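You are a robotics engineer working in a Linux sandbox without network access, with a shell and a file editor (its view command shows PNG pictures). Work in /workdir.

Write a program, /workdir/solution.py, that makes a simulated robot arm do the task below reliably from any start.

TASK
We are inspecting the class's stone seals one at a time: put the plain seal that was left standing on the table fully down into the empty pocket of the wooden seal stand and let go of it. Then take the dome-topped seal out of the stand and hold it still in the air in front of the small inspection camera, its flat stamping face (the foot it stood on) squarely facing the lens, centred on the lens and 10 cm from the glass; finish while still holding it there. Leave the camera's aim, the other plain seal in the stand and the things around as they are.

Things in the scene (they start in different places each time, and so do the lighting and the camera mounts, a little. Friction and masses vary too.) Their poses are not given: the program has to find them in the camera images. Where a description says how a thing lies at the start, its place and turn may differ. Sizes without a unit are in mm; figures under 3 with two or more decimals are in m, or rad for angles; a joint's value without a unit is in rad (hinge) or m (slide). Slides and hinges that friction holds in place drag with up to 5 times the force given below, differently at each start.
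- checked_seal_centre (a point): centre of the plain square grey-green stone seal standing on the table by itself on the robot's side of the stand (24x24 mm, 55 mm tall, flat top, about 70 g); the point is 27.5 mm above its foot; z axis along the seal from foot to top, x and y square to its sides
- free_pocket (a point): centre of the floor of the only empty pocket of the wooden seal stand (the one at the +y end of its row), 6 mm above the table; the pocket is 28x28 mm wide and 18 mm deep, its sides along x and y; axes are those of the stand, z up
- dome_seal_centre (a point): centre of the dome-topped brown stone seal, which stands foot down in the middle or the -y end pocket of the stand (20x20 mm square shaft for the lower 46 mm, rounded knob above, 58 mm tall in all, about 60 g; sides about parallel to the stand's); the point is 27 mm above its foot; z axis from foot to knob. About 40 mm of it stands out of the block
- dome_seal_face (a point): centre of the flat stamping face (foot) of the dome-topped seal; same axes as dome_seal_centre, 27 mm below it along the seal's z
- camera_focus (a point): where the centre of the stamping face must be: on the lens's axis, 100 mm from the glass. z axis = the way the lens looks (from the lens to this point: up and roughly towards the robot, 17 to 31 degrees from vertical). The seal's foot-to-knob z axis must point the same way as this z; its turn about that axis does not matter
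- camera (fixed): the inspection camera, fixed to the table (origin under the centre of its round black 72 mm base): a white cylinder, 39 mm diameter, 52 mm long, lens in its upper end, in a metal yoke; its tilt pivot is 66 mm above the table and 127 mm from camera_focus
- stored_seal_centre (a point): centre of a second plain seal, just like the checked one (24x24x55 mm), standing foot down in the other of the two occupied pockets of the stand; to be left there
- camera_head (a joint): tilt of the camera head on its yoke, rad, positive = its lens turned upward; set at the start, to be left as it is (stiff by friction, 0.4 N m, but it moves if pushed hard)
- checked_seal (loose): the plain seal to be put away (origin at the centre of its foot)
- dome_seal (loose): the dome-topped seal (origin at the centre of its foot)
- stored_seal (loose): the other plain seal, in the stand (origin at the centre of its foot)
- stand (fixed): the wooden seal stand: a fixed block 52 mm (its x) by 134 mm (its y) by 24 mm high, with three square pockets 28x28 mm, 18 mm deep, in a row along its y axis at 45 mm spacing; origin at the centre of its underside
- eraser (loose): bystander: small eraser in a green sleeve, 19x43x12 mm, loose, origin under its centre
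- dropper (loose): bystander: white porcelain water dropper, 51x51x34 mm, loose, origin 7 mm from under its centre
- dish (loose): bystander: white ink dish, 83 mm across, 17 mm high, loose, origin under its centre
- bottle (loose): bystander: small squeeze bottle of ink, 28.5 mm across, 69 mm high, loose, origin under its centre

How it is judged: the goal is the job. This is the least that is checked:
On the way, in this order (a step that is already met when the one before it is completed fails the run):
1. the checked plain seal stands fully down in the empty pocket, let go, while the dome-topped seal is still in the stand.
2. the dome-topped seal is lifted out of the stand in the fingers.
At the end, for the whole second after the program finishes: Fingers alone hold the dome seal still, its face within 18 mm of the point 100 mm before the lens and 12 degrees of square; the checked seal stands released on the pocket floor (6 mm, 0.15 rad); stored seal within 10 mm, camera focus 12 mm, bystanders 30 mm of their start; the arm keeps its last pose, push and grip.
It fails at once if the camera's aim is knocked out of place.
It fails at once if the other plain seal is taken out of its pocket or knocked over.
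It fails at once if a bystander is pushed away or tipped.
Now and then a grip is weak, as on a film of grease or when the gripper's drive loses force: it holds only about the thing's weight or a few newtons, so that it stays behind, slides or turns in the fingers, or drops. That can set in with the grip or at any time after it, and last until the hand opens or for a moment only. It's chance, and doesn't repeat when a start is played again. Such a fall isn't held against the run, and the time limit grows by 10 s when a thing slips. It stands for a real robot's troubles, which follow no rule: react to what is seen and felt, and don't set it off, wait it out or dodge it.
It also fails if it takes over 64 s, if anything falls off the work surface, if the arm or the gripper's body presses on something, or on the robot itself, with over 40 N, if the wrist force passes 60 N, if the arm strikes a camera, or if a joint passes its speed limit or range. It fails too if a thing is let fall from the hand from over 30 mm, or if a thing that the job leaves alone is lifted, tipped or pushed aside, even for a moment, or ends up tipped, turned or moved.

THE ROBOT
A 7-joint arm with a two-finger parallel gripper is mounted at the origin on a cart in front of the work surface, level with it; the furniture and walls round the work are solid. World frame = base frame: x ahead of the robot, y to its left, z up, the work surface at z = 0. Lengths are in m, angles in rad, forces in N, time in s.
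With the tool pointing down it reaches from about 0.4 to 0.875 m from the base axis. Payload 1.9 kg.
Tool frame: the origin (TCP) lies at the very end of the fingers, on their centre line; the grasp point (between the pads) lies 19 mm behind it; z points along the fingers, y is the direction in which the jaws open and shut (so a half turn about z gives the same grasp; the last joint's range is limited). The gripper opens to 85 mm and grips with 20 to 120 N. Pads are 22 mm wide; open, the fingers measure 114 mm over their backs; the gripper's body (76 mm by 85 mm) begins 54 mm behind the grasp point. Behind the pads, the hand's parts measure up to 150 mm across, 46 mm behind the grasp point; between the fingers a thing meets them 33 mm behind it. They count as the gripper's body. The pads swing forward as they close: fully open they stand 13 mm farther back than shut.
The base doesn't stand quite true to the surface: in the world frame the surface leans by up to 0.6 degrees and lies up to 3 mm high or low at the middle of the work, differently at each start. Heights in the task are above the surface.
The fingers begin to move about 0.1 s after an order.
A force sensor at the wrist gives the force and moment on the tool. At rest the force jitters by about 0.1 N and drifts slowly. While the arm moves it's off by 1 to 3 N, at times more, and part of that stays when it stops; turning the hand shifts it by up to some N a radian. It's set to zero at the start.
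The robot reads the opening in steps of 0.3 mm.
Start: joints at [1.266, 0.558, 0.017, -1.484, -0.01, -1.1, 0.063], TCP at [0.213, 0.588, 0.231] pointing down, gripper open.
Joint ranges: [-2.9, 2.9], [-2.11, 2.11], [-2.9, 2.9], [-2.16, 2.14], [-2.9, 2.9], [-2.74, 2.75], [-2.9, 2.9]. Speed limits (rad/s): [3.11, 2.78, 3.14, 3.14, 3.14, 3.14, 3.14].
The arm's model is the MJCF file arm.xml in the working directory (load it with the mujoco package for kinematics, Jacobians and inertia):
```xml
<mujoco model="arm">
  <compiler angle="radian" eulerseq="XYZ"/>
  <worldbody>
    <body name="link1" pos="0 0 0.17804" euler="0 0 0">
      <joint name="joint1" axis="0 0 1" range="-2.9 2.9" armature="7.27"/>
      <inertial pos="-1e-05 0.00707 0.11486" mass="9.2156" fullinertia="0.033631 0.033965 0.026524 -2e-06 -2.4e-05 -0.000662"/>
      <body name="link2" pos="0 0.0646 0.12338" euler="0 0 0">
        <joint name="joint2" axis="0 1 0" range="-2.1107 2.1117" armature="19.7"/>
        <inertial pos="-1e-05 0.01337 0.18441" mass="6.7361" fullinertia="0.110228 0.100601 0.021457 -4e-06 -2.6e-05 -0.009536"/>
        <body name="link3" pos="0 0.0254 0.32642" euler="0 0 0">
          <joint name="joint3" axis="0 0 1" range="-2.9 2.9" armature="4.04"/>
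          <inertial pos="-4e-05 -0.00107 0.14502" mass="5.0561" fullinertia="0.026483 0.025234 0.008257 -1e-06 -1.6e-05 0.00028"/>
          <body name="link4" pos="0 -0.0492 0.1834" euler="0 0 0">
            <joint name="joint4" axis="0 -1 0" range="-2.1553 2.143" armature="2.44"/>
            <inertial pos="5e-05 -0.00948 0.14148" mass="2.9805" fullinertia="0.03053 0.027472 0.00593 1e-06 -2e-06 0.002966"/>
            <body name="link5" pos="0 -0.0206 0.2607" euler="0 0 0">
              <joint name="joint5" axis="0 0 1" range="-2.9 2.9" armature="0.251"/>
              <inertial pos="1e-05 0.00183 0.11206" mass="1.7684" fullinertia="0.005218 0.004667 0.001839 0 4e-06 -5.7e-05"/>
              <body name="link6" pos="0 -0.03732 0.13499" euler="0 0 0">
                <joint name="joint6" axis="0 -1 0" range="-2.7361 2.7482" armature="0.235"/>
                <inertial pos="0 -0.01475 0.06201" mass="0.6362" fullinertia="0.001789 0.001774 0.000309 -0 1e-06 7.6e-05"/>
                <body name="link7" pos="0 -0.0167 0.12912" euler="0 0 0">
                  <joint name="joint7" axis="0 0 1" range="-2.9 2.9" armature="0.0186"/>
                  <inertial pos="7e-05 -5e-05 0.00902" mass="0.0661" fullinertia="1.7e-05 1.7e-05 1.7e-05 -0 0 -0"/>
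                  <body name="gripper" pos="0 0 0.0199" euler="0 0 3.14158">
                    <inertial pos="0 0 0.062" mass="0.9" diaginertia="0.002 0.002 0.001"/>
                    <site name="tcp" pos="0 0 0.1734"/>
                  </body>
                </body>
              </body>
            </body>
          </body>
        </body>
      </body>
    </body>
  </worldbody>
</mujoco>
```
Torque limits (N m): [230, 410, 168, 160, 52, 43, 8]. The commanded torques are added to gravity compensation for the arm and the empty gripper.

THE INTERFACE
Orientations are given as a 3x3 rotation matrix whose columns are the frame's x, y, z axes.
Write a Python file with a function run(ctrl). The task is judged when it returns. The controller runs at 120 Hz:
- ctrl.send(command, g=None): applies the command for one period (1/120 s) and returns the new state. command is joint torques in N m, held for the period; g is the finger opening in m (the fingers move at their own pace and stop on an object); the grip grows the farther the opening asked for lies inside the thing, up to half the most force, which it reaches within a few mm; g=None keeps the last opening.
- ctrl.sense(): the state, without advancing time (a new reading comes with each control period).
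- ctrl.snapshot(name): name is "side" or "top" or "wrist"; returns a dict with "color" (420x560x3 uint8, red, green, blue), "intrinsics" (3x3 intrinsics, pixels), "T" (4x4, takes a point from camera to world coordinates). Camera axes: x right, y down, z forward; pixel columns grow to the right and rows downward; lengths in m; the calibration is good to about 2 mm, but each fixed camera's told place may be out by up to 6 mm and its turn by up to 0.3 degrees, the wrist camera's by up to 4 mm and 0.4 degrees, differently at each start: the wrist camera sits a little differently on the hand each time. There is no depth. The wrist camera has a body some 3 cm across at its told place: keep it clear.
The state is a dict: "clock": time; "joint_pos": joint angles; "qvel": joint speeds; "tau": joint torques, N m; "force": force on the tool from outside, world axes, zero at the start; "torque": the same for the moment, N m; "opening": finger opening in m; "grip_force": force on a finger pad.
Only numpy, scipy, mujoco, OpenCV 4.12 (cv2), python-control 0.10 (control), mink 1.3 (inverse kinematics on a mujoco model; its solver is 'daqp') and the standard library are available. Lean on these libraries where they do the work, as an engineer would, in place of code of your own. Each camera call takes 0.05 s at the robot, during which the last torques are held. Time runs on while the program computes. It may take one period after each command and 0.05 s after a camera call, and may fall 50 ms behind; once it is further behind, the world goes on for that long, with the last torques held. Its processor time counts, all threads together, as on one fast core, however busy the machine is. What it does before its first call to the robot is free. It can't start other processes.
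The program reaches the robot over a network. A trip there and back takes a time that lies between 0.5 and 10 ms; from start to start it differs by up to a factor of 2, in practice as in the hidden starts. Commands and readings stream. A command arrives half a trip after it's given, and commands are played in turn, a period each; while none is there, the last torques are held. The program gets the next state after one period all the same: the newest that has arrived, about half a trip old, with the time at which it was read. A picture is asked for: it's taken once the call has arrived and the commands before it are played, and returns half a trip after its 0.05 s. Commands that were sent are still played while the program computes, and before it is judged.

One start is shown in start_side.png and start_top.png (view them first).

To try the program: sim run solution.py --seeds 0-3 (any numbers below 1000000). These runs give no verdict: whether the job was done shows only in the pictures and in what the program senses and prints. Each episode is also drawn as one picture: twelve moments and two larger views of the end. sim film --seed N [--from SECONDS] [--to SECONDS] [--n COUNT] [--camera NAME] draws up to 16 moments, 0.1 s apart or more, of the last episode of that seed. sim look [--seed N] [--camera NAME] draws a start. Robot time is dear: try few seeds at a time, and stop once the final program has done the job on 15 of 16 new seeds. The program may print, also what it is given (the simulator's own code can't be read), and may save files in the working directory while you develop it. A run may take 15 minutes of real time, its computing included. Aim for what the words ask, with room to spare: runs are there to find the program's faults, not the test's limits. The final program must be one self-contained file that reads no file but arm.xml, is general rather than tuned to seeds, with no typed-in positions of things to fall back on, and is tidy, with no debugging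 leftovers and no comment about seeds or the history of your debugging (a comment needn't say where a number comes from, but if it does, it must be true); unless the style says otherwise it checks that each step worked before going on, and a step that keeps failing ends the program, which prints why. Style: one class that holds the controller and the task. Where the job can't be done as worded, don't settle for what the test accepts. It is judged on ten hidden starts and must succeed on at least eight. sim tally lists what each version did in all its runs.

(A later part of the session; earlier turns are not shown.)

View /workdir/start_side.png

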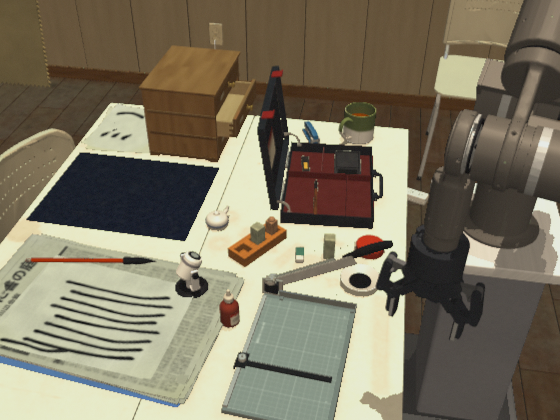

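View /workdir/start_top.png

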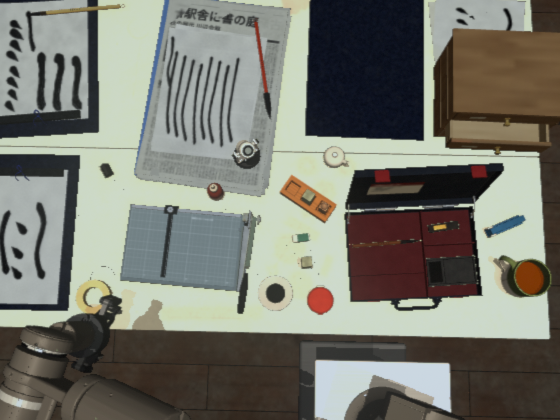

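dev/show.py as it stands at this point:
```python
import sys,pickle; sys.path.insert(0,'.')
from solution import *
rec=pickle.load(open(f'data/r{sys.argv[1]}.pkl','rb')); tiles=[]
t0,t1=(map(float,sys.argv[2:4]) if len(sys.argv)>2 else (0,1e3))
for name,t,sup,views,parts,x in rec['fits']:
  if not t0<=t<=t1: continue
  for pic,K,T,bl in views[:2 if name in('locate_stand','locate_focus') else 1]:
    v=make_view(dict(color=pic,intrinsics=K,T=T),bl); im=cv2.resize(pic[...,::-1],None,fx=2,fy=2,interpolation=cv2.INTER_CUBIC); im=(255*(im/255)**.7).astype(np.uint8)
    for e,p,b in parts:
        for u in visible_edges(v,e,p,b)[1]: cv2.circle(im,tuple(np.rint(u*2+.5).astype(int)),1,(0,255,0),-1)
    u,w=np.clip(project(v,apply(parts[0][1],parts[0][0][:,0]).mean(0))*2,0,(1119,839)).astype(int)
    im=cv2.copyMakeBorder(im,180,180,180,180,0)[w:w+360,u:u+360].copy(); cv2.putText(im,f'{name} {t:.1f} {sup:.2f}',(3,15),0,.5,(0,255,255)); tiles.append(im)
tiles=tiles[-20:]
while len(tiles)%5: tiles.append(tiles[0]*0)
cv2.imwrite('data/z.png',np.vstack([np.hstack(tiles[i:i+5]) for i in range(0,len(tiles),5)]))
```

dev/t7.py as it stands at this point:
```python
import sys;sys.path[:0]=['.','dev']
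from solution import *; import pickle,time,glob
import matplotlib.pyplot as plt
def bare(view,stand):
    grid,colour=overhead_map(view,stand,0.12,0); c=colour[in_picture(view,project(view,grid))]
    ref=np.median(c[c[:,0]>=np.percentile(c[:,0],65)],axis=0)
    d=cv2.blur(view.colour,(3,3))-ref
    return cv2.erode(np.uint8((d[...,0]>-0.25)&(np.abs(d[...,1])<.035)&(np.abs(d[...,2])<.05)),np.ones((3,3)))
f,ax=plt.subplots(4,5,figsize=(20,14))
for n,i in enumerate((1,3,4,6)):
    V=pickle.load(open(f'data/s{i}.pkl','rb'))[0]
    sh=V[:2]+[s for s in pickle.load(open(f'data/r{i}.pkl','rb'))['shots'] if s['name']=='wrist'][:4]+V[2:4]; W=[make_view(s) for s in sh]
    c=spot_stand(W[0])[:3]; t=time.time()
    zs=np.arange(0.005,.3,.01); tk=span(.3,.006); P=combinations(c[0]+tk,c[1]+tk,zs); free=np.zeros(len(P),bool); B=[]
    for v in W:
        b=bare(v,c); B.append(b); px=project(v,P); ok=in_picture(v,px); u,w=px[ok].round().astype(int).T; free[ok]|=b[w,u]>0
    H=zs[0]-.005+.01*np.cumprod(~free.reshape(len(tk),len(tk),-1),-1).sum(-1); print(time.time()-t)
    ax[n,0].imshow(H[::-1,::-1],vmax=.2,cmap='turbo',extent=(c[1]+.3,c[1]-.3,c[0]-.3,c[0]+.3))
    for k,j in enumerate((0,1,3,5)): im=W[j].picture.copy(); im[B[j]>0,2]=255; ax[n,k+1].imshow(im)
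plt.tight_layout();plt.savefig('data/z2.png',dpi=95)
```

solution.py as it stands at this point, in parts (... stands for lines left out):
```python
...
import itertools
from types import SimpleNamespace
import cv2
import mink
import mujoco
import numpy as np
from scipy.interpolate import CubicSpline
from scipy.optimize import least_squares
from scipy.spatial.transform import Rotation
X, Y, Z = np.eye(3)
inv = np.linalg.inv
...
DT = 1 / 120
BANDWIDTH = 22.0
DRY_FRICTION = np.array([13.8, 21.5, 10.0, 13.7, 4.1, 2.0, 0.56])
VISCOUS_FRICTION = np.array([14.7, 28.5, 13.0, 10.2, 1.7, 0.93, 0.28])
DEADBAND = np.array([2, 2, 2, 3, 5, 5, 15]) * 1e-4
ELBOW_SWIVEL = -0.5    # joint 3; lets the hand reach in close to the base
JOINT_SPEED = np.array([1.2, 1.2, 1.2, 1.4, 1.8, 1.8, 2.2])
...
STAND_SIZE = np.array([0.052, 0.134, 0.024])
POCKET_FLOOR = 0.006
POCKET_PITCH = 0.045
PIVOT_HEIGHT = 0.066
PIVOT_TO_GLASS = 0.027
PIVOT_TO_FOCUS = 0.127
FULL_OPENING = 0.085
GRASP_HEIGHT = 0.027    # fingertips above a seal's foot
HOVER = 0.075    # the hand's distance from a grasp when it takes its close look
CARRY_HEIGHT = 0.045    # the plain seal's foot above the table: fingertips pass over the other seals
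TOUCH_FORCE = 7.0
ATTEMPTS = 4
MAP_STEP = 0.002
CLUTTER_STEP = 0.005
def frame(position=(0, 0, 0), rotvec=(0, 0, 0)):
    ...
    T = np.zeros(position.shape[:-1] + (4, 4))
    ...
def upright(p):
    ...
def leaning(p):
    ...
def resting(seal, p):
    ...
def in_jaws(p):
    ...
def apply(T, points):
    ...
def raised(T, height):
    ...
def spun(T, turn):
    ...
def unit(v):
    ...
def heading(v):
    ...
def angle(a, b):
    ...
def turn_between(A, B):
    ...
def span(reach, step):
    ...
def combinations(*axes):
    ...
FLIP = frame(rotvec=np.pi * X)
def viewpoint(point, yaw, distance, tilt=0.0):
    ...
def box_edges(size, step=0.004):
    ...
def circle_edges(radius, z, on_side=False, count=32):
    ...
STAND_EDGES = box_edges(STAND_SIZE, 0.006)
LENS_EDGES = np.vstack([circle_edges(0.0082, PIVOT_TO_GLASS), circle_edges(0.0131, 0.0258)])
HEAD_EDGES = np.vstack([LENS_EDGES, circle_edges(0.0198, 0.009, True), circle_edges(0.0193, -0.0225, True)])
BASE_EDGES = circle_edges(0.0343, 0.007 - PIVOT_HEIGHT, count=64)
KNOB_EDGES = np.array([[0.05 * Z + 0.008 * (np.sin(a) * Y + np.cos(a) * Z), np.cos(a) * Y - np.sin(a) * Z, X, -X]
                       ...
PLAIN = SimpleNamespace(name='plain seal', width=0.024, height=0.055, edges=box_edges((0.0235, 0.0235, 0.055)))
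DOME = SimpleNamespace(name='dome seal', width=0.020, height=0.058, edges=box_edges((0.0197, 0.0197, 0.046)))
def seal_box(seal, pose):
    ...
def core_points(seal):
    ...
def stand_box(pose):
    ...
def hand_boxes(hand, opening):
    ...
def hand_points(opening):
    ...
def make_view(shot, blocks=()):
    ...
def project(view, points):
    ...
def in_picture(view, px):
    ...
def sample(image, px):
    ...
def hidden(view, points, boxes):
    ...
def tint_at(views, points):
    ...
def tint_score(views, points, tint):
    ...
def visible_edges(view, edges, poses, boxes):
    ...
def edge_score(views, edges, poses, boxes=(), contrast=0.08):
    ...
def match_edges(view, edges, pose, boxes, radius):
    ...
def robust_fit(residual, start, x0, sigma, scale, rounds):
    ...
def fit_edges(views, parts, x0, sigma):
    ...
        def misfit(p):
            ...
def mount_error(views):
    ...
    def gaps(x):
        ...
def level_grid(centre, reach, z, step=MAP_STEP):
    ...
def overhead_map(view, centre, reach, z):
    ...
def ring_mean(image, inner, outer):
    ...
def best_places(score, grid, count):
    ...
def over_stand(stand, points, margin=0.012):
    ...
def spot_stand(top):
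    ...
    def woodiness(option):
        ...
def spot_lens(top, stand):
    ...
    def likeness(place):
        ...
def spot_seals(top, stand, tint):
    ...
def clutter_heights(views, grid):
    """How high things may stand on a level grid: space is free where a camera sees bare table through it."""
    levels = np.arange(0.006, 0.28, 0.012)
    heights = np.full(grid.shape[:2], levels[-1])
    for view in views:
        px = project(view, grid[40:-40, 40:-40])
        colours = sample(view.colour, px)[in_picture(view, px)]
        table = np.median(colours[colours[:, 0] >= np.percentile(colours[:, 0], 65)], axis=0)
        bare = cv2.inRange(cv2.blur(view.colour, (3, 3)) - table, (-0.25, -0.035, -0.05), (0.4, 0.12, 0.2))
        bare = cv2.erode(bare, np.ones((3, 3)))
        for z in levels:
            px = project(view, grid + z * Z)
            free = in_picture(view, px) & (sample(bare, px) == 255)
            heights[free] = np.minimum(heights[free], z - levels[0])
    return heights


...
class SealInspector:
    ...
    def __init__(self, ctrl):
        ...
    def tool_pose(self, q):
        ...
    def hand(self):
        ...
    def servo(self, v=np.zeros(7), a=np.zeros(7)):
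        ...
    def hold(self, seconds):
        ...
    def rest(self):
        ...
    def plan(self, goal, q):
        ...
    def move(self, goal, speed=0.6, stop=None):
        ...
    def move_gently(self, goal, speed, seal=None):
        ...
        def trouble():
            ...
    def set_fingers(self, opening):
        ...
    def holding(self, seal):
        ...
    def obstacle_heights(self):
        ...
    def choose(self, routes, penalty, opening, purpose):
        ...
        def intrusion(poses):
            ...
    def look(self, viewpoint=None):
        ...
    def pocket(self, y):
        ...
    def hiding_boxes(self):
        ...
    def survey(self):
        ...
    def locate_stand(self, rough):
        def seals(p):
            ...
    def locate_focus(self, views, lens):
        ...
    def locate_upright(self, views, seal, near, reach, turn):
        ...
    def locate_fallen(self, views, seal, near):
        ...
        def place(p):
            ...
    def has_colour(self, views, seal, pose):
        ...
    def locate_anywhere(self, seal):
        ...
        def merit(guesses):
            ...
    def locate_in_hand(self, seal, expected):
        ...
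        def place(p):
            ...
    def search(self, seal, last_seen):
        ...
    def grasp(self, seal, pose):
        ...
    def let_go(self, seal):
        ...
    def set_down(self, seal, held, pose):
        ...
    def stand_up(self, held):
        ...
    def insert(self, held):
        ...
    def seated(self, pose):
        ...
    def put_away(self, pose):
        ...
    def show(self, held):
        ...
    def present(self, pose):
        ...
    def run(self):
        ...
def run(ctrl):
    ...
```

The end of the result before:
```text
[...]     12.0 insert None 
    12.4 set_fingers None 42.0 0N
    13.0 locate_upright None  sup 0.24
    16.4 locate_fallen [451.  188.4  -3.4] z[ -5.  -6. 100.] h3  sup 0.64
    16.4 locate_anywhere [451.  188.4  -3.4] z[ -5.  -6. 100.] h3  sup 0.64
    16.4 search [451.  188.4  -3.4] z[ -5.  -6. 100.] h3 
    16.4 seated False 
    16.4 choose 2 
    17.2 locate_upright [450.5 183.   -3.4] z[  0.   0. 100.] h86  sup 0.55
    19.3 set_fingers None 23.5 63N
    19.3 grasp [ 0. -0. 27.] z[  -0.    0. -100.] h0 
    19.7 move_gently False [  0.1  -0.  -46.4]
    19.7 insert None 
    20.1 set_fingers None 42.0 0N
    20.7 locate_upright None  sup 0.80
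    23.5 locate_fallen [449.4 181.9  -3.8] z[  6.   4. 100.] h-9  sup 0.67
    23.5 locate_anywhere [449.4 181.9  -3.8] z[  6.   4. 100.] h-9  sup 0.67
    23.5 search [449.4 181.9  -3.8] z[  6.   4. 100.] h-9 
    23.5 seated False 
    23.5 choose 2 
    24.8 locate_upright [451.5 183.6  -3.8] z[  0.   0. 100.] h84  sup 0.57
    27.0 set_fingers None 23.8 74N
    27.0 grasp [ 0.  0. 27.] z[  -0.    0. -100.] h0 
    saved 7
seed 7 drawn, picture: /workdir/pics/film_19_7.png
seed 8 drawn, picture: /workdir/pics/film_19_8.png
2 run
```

```bash
cd /workdir; python - <<'E'
import pickle,numpy as np
np.set_printoptions(precision=1,suppress=True,linewidth=150)
for n,a,b in ((8,11.3,12.4),(7,11.0,12.1)):
  L=np.array(pickle.load(open(f'data/r{n}.pkl','rb'))['log']); k=(L[:,0]>a)&(L[:,0]<b); print((L[k][::8][:,[0,8,9,10,11,12]]*[1,1,1,1,1e3,1]).T)
E
python dev/show.py 8 9 30
```

View /workdir/data/z.png

```text
[[11.3 11.4 11.4 11.5 11.6 11.6 11.7 11.8 11.8 11.9 12.  12.  12.1 12.2 12.2 12.3 12.4]
 [-0.4 -0.3 -0.3 -0.   0.1  0.2 -0.1  0.1 -0.6 -0.5 -0.6  0.7 -0.1 -0.  -0.1  0.1 -0.2]
 [-0.1  0.2 -0.3  0.  -0.1 -0.   0.2 -0.   0.   0.2  0.5  0.7  0.1 -0.3  0.  -0.2  0. ]
 [ 0.3 -0.3 -0.1 -0.2 -0.2  0.1 -0.2 -0.  23.2 18.2 21.5  0.3 -0.6 -0.8 -0.7 -0.7 -0.5]
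 [44.  44.  44.  44.  44.  44.  38.2 28.1 23.2 23.2 23.2 23.2 23.2 23.2 23.2 23.2 23.2]
 [ 0.   0.   0.   0.   0.   0.   0.   0.  60.7 60.  60.5 58.7 58.7 58.7 58.7 58.7 58.7]]
[[11.  11.1 11.1 11.2 11.3 11.3 11.4 11.5 11.5 11.6 11.7 11.7 11.8 11.9 11.9 12.  12.1]
 [ 0.8  0.5  0.5  0.4  0.6  0.6  0.7  0.5 -2.  -0.6 -1.   0.2  0.8  0.6  0.5  0.4  0.4]
 [ 1.1 -0.1  0.3  0.5  0.7  0.4  0.5  0.5  0.2  0.5  0.9 -0.1 -0.   0.3  0.2 -0.2 -0.1]
 [ 0.  -0.2 -0.6 -0.4 -0.2 -0.3 -0.4 -0.5 15.4 21.2 24.3 -1.  -0.4 -0.2 -0.7 -0.6 -0.7]
 [44.  44.  44.  44.  44.  44.  41.5 31.9 23.2 23.2 23.2 23.2 23.2 23.2 23.2 23.2 23.2]
 [ 0.   0.   0.   0.   0.   0.   0.   0.  58.6 59.8 60.3 58.7 58.7 58.7 58.7 58.7 58.7]]
```

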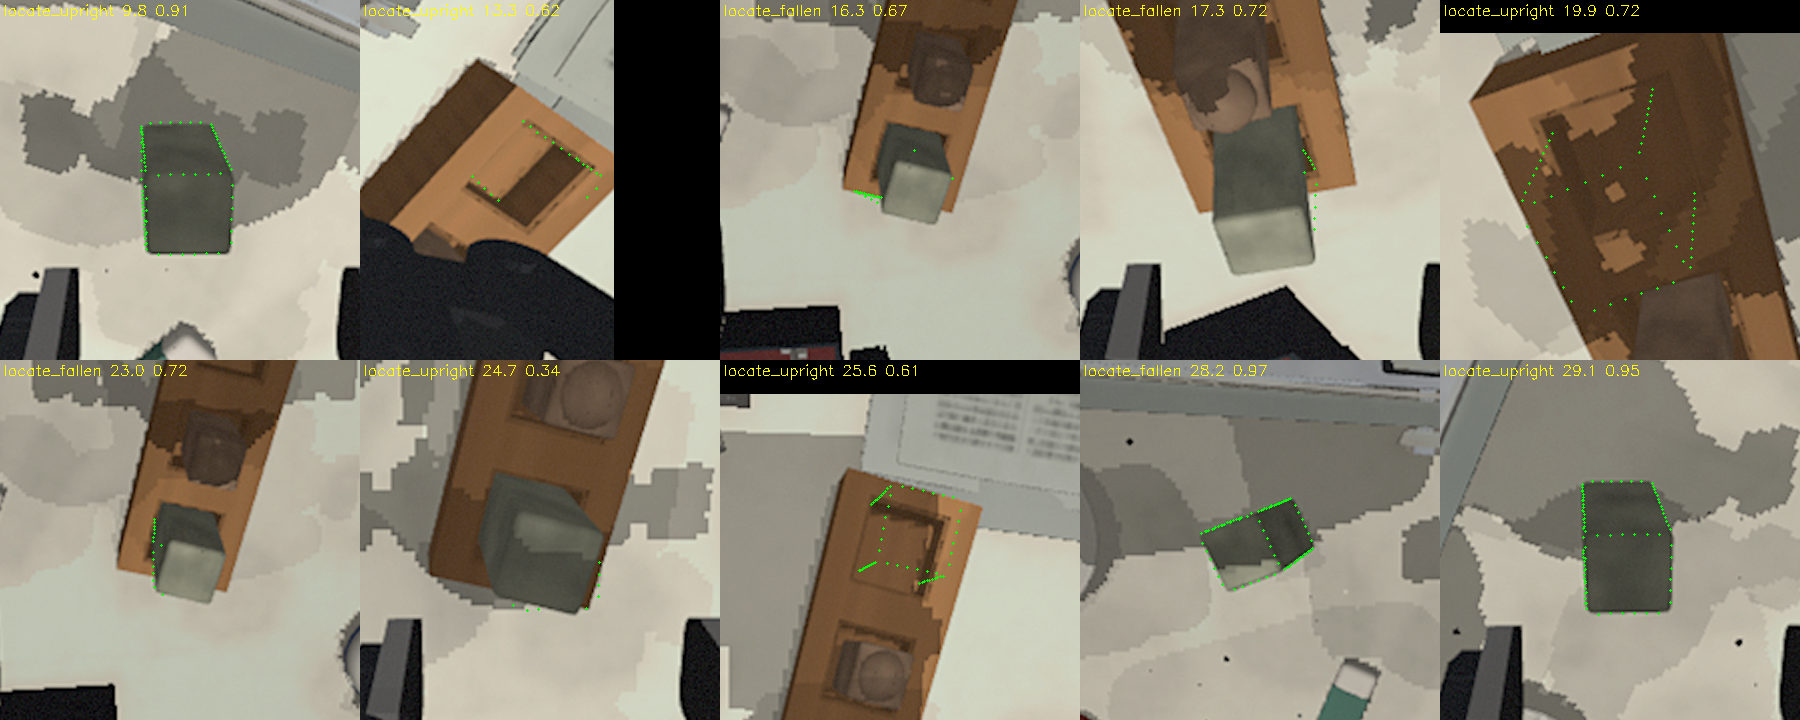

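```bash
cd /workdir; python - <<'E'
s=open('solution.py').read()
def rep(a,b):
    global s
    assert a in s,a
    s=s.replace(a,b)
rep("""        bare = cv2.erode(bare, np.ones((3, 3)))
""","""        # Pale things are told from the table by being narrow and having an outline.
        bare[np.hypot(view.slope[..., 0, 0], view.slope[..., 1, 0]) > 0.02] = 0
        size = int(0.02 * view.K[0, 0] / np.linalg.norm(view.T[:3, 3] - grid.mean((0, 1)))) | 1
        bare = cv2.morphologyEx(bare, cv2.MORPH_OPEN, cv2.getStructuringElement(cv2.MORPH_ELLIPSE, (size, size)))
""")
open('solution.py','w').write(s)
E
cat > dev/t7.py <<'E'
import sys;sys.path[:0]=['.','dev']
from solution import *; import pickle,time,glob
import matplotlib.pyplot as plt
f,ax=plt.subplots(3,3,figsize=(17,16))
for i in range(9):
    R=pickle.load(open(f'data/r{i}.pkl','rb'))['shots']
    if i<7:
        V=pickle.load(open(f'data/s{i}.pkl','rb'))[0]; sh=V[:2]+R[1:5]
    else: sh=R[:7]
    W=[make_view(s) for s in sh]
    c=spot_stand(W[0])[:3]; t=time.time(); g=level_grid(c,.35,0,CLUTTER_STEP); H=clutter_heights(W,g); print(time.time()-t)
    a=ax.flat[i]; a.imshow(H[::-1,::-1],vmax=.2,cmap='turbo',extent=(c[1]+.35,c[1]-.35,c[0]-.35,c[0]+.35)); a.set_xlim(.5,0); a.set_ylim(.25,.75)
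plt.tight_layout();plt.savefig('data/z2.png',dpi=85)
E
python dev/t7.py
```

View /workdir/data/z2.png

```text
0.2054901123046875
0.1892409324645996
0.2163686752319336
0.21815824508666992
0.21637392044067383
0.1929938793182373
0.2119438648223877
0.2577800750732422
0.22800445556640625
```

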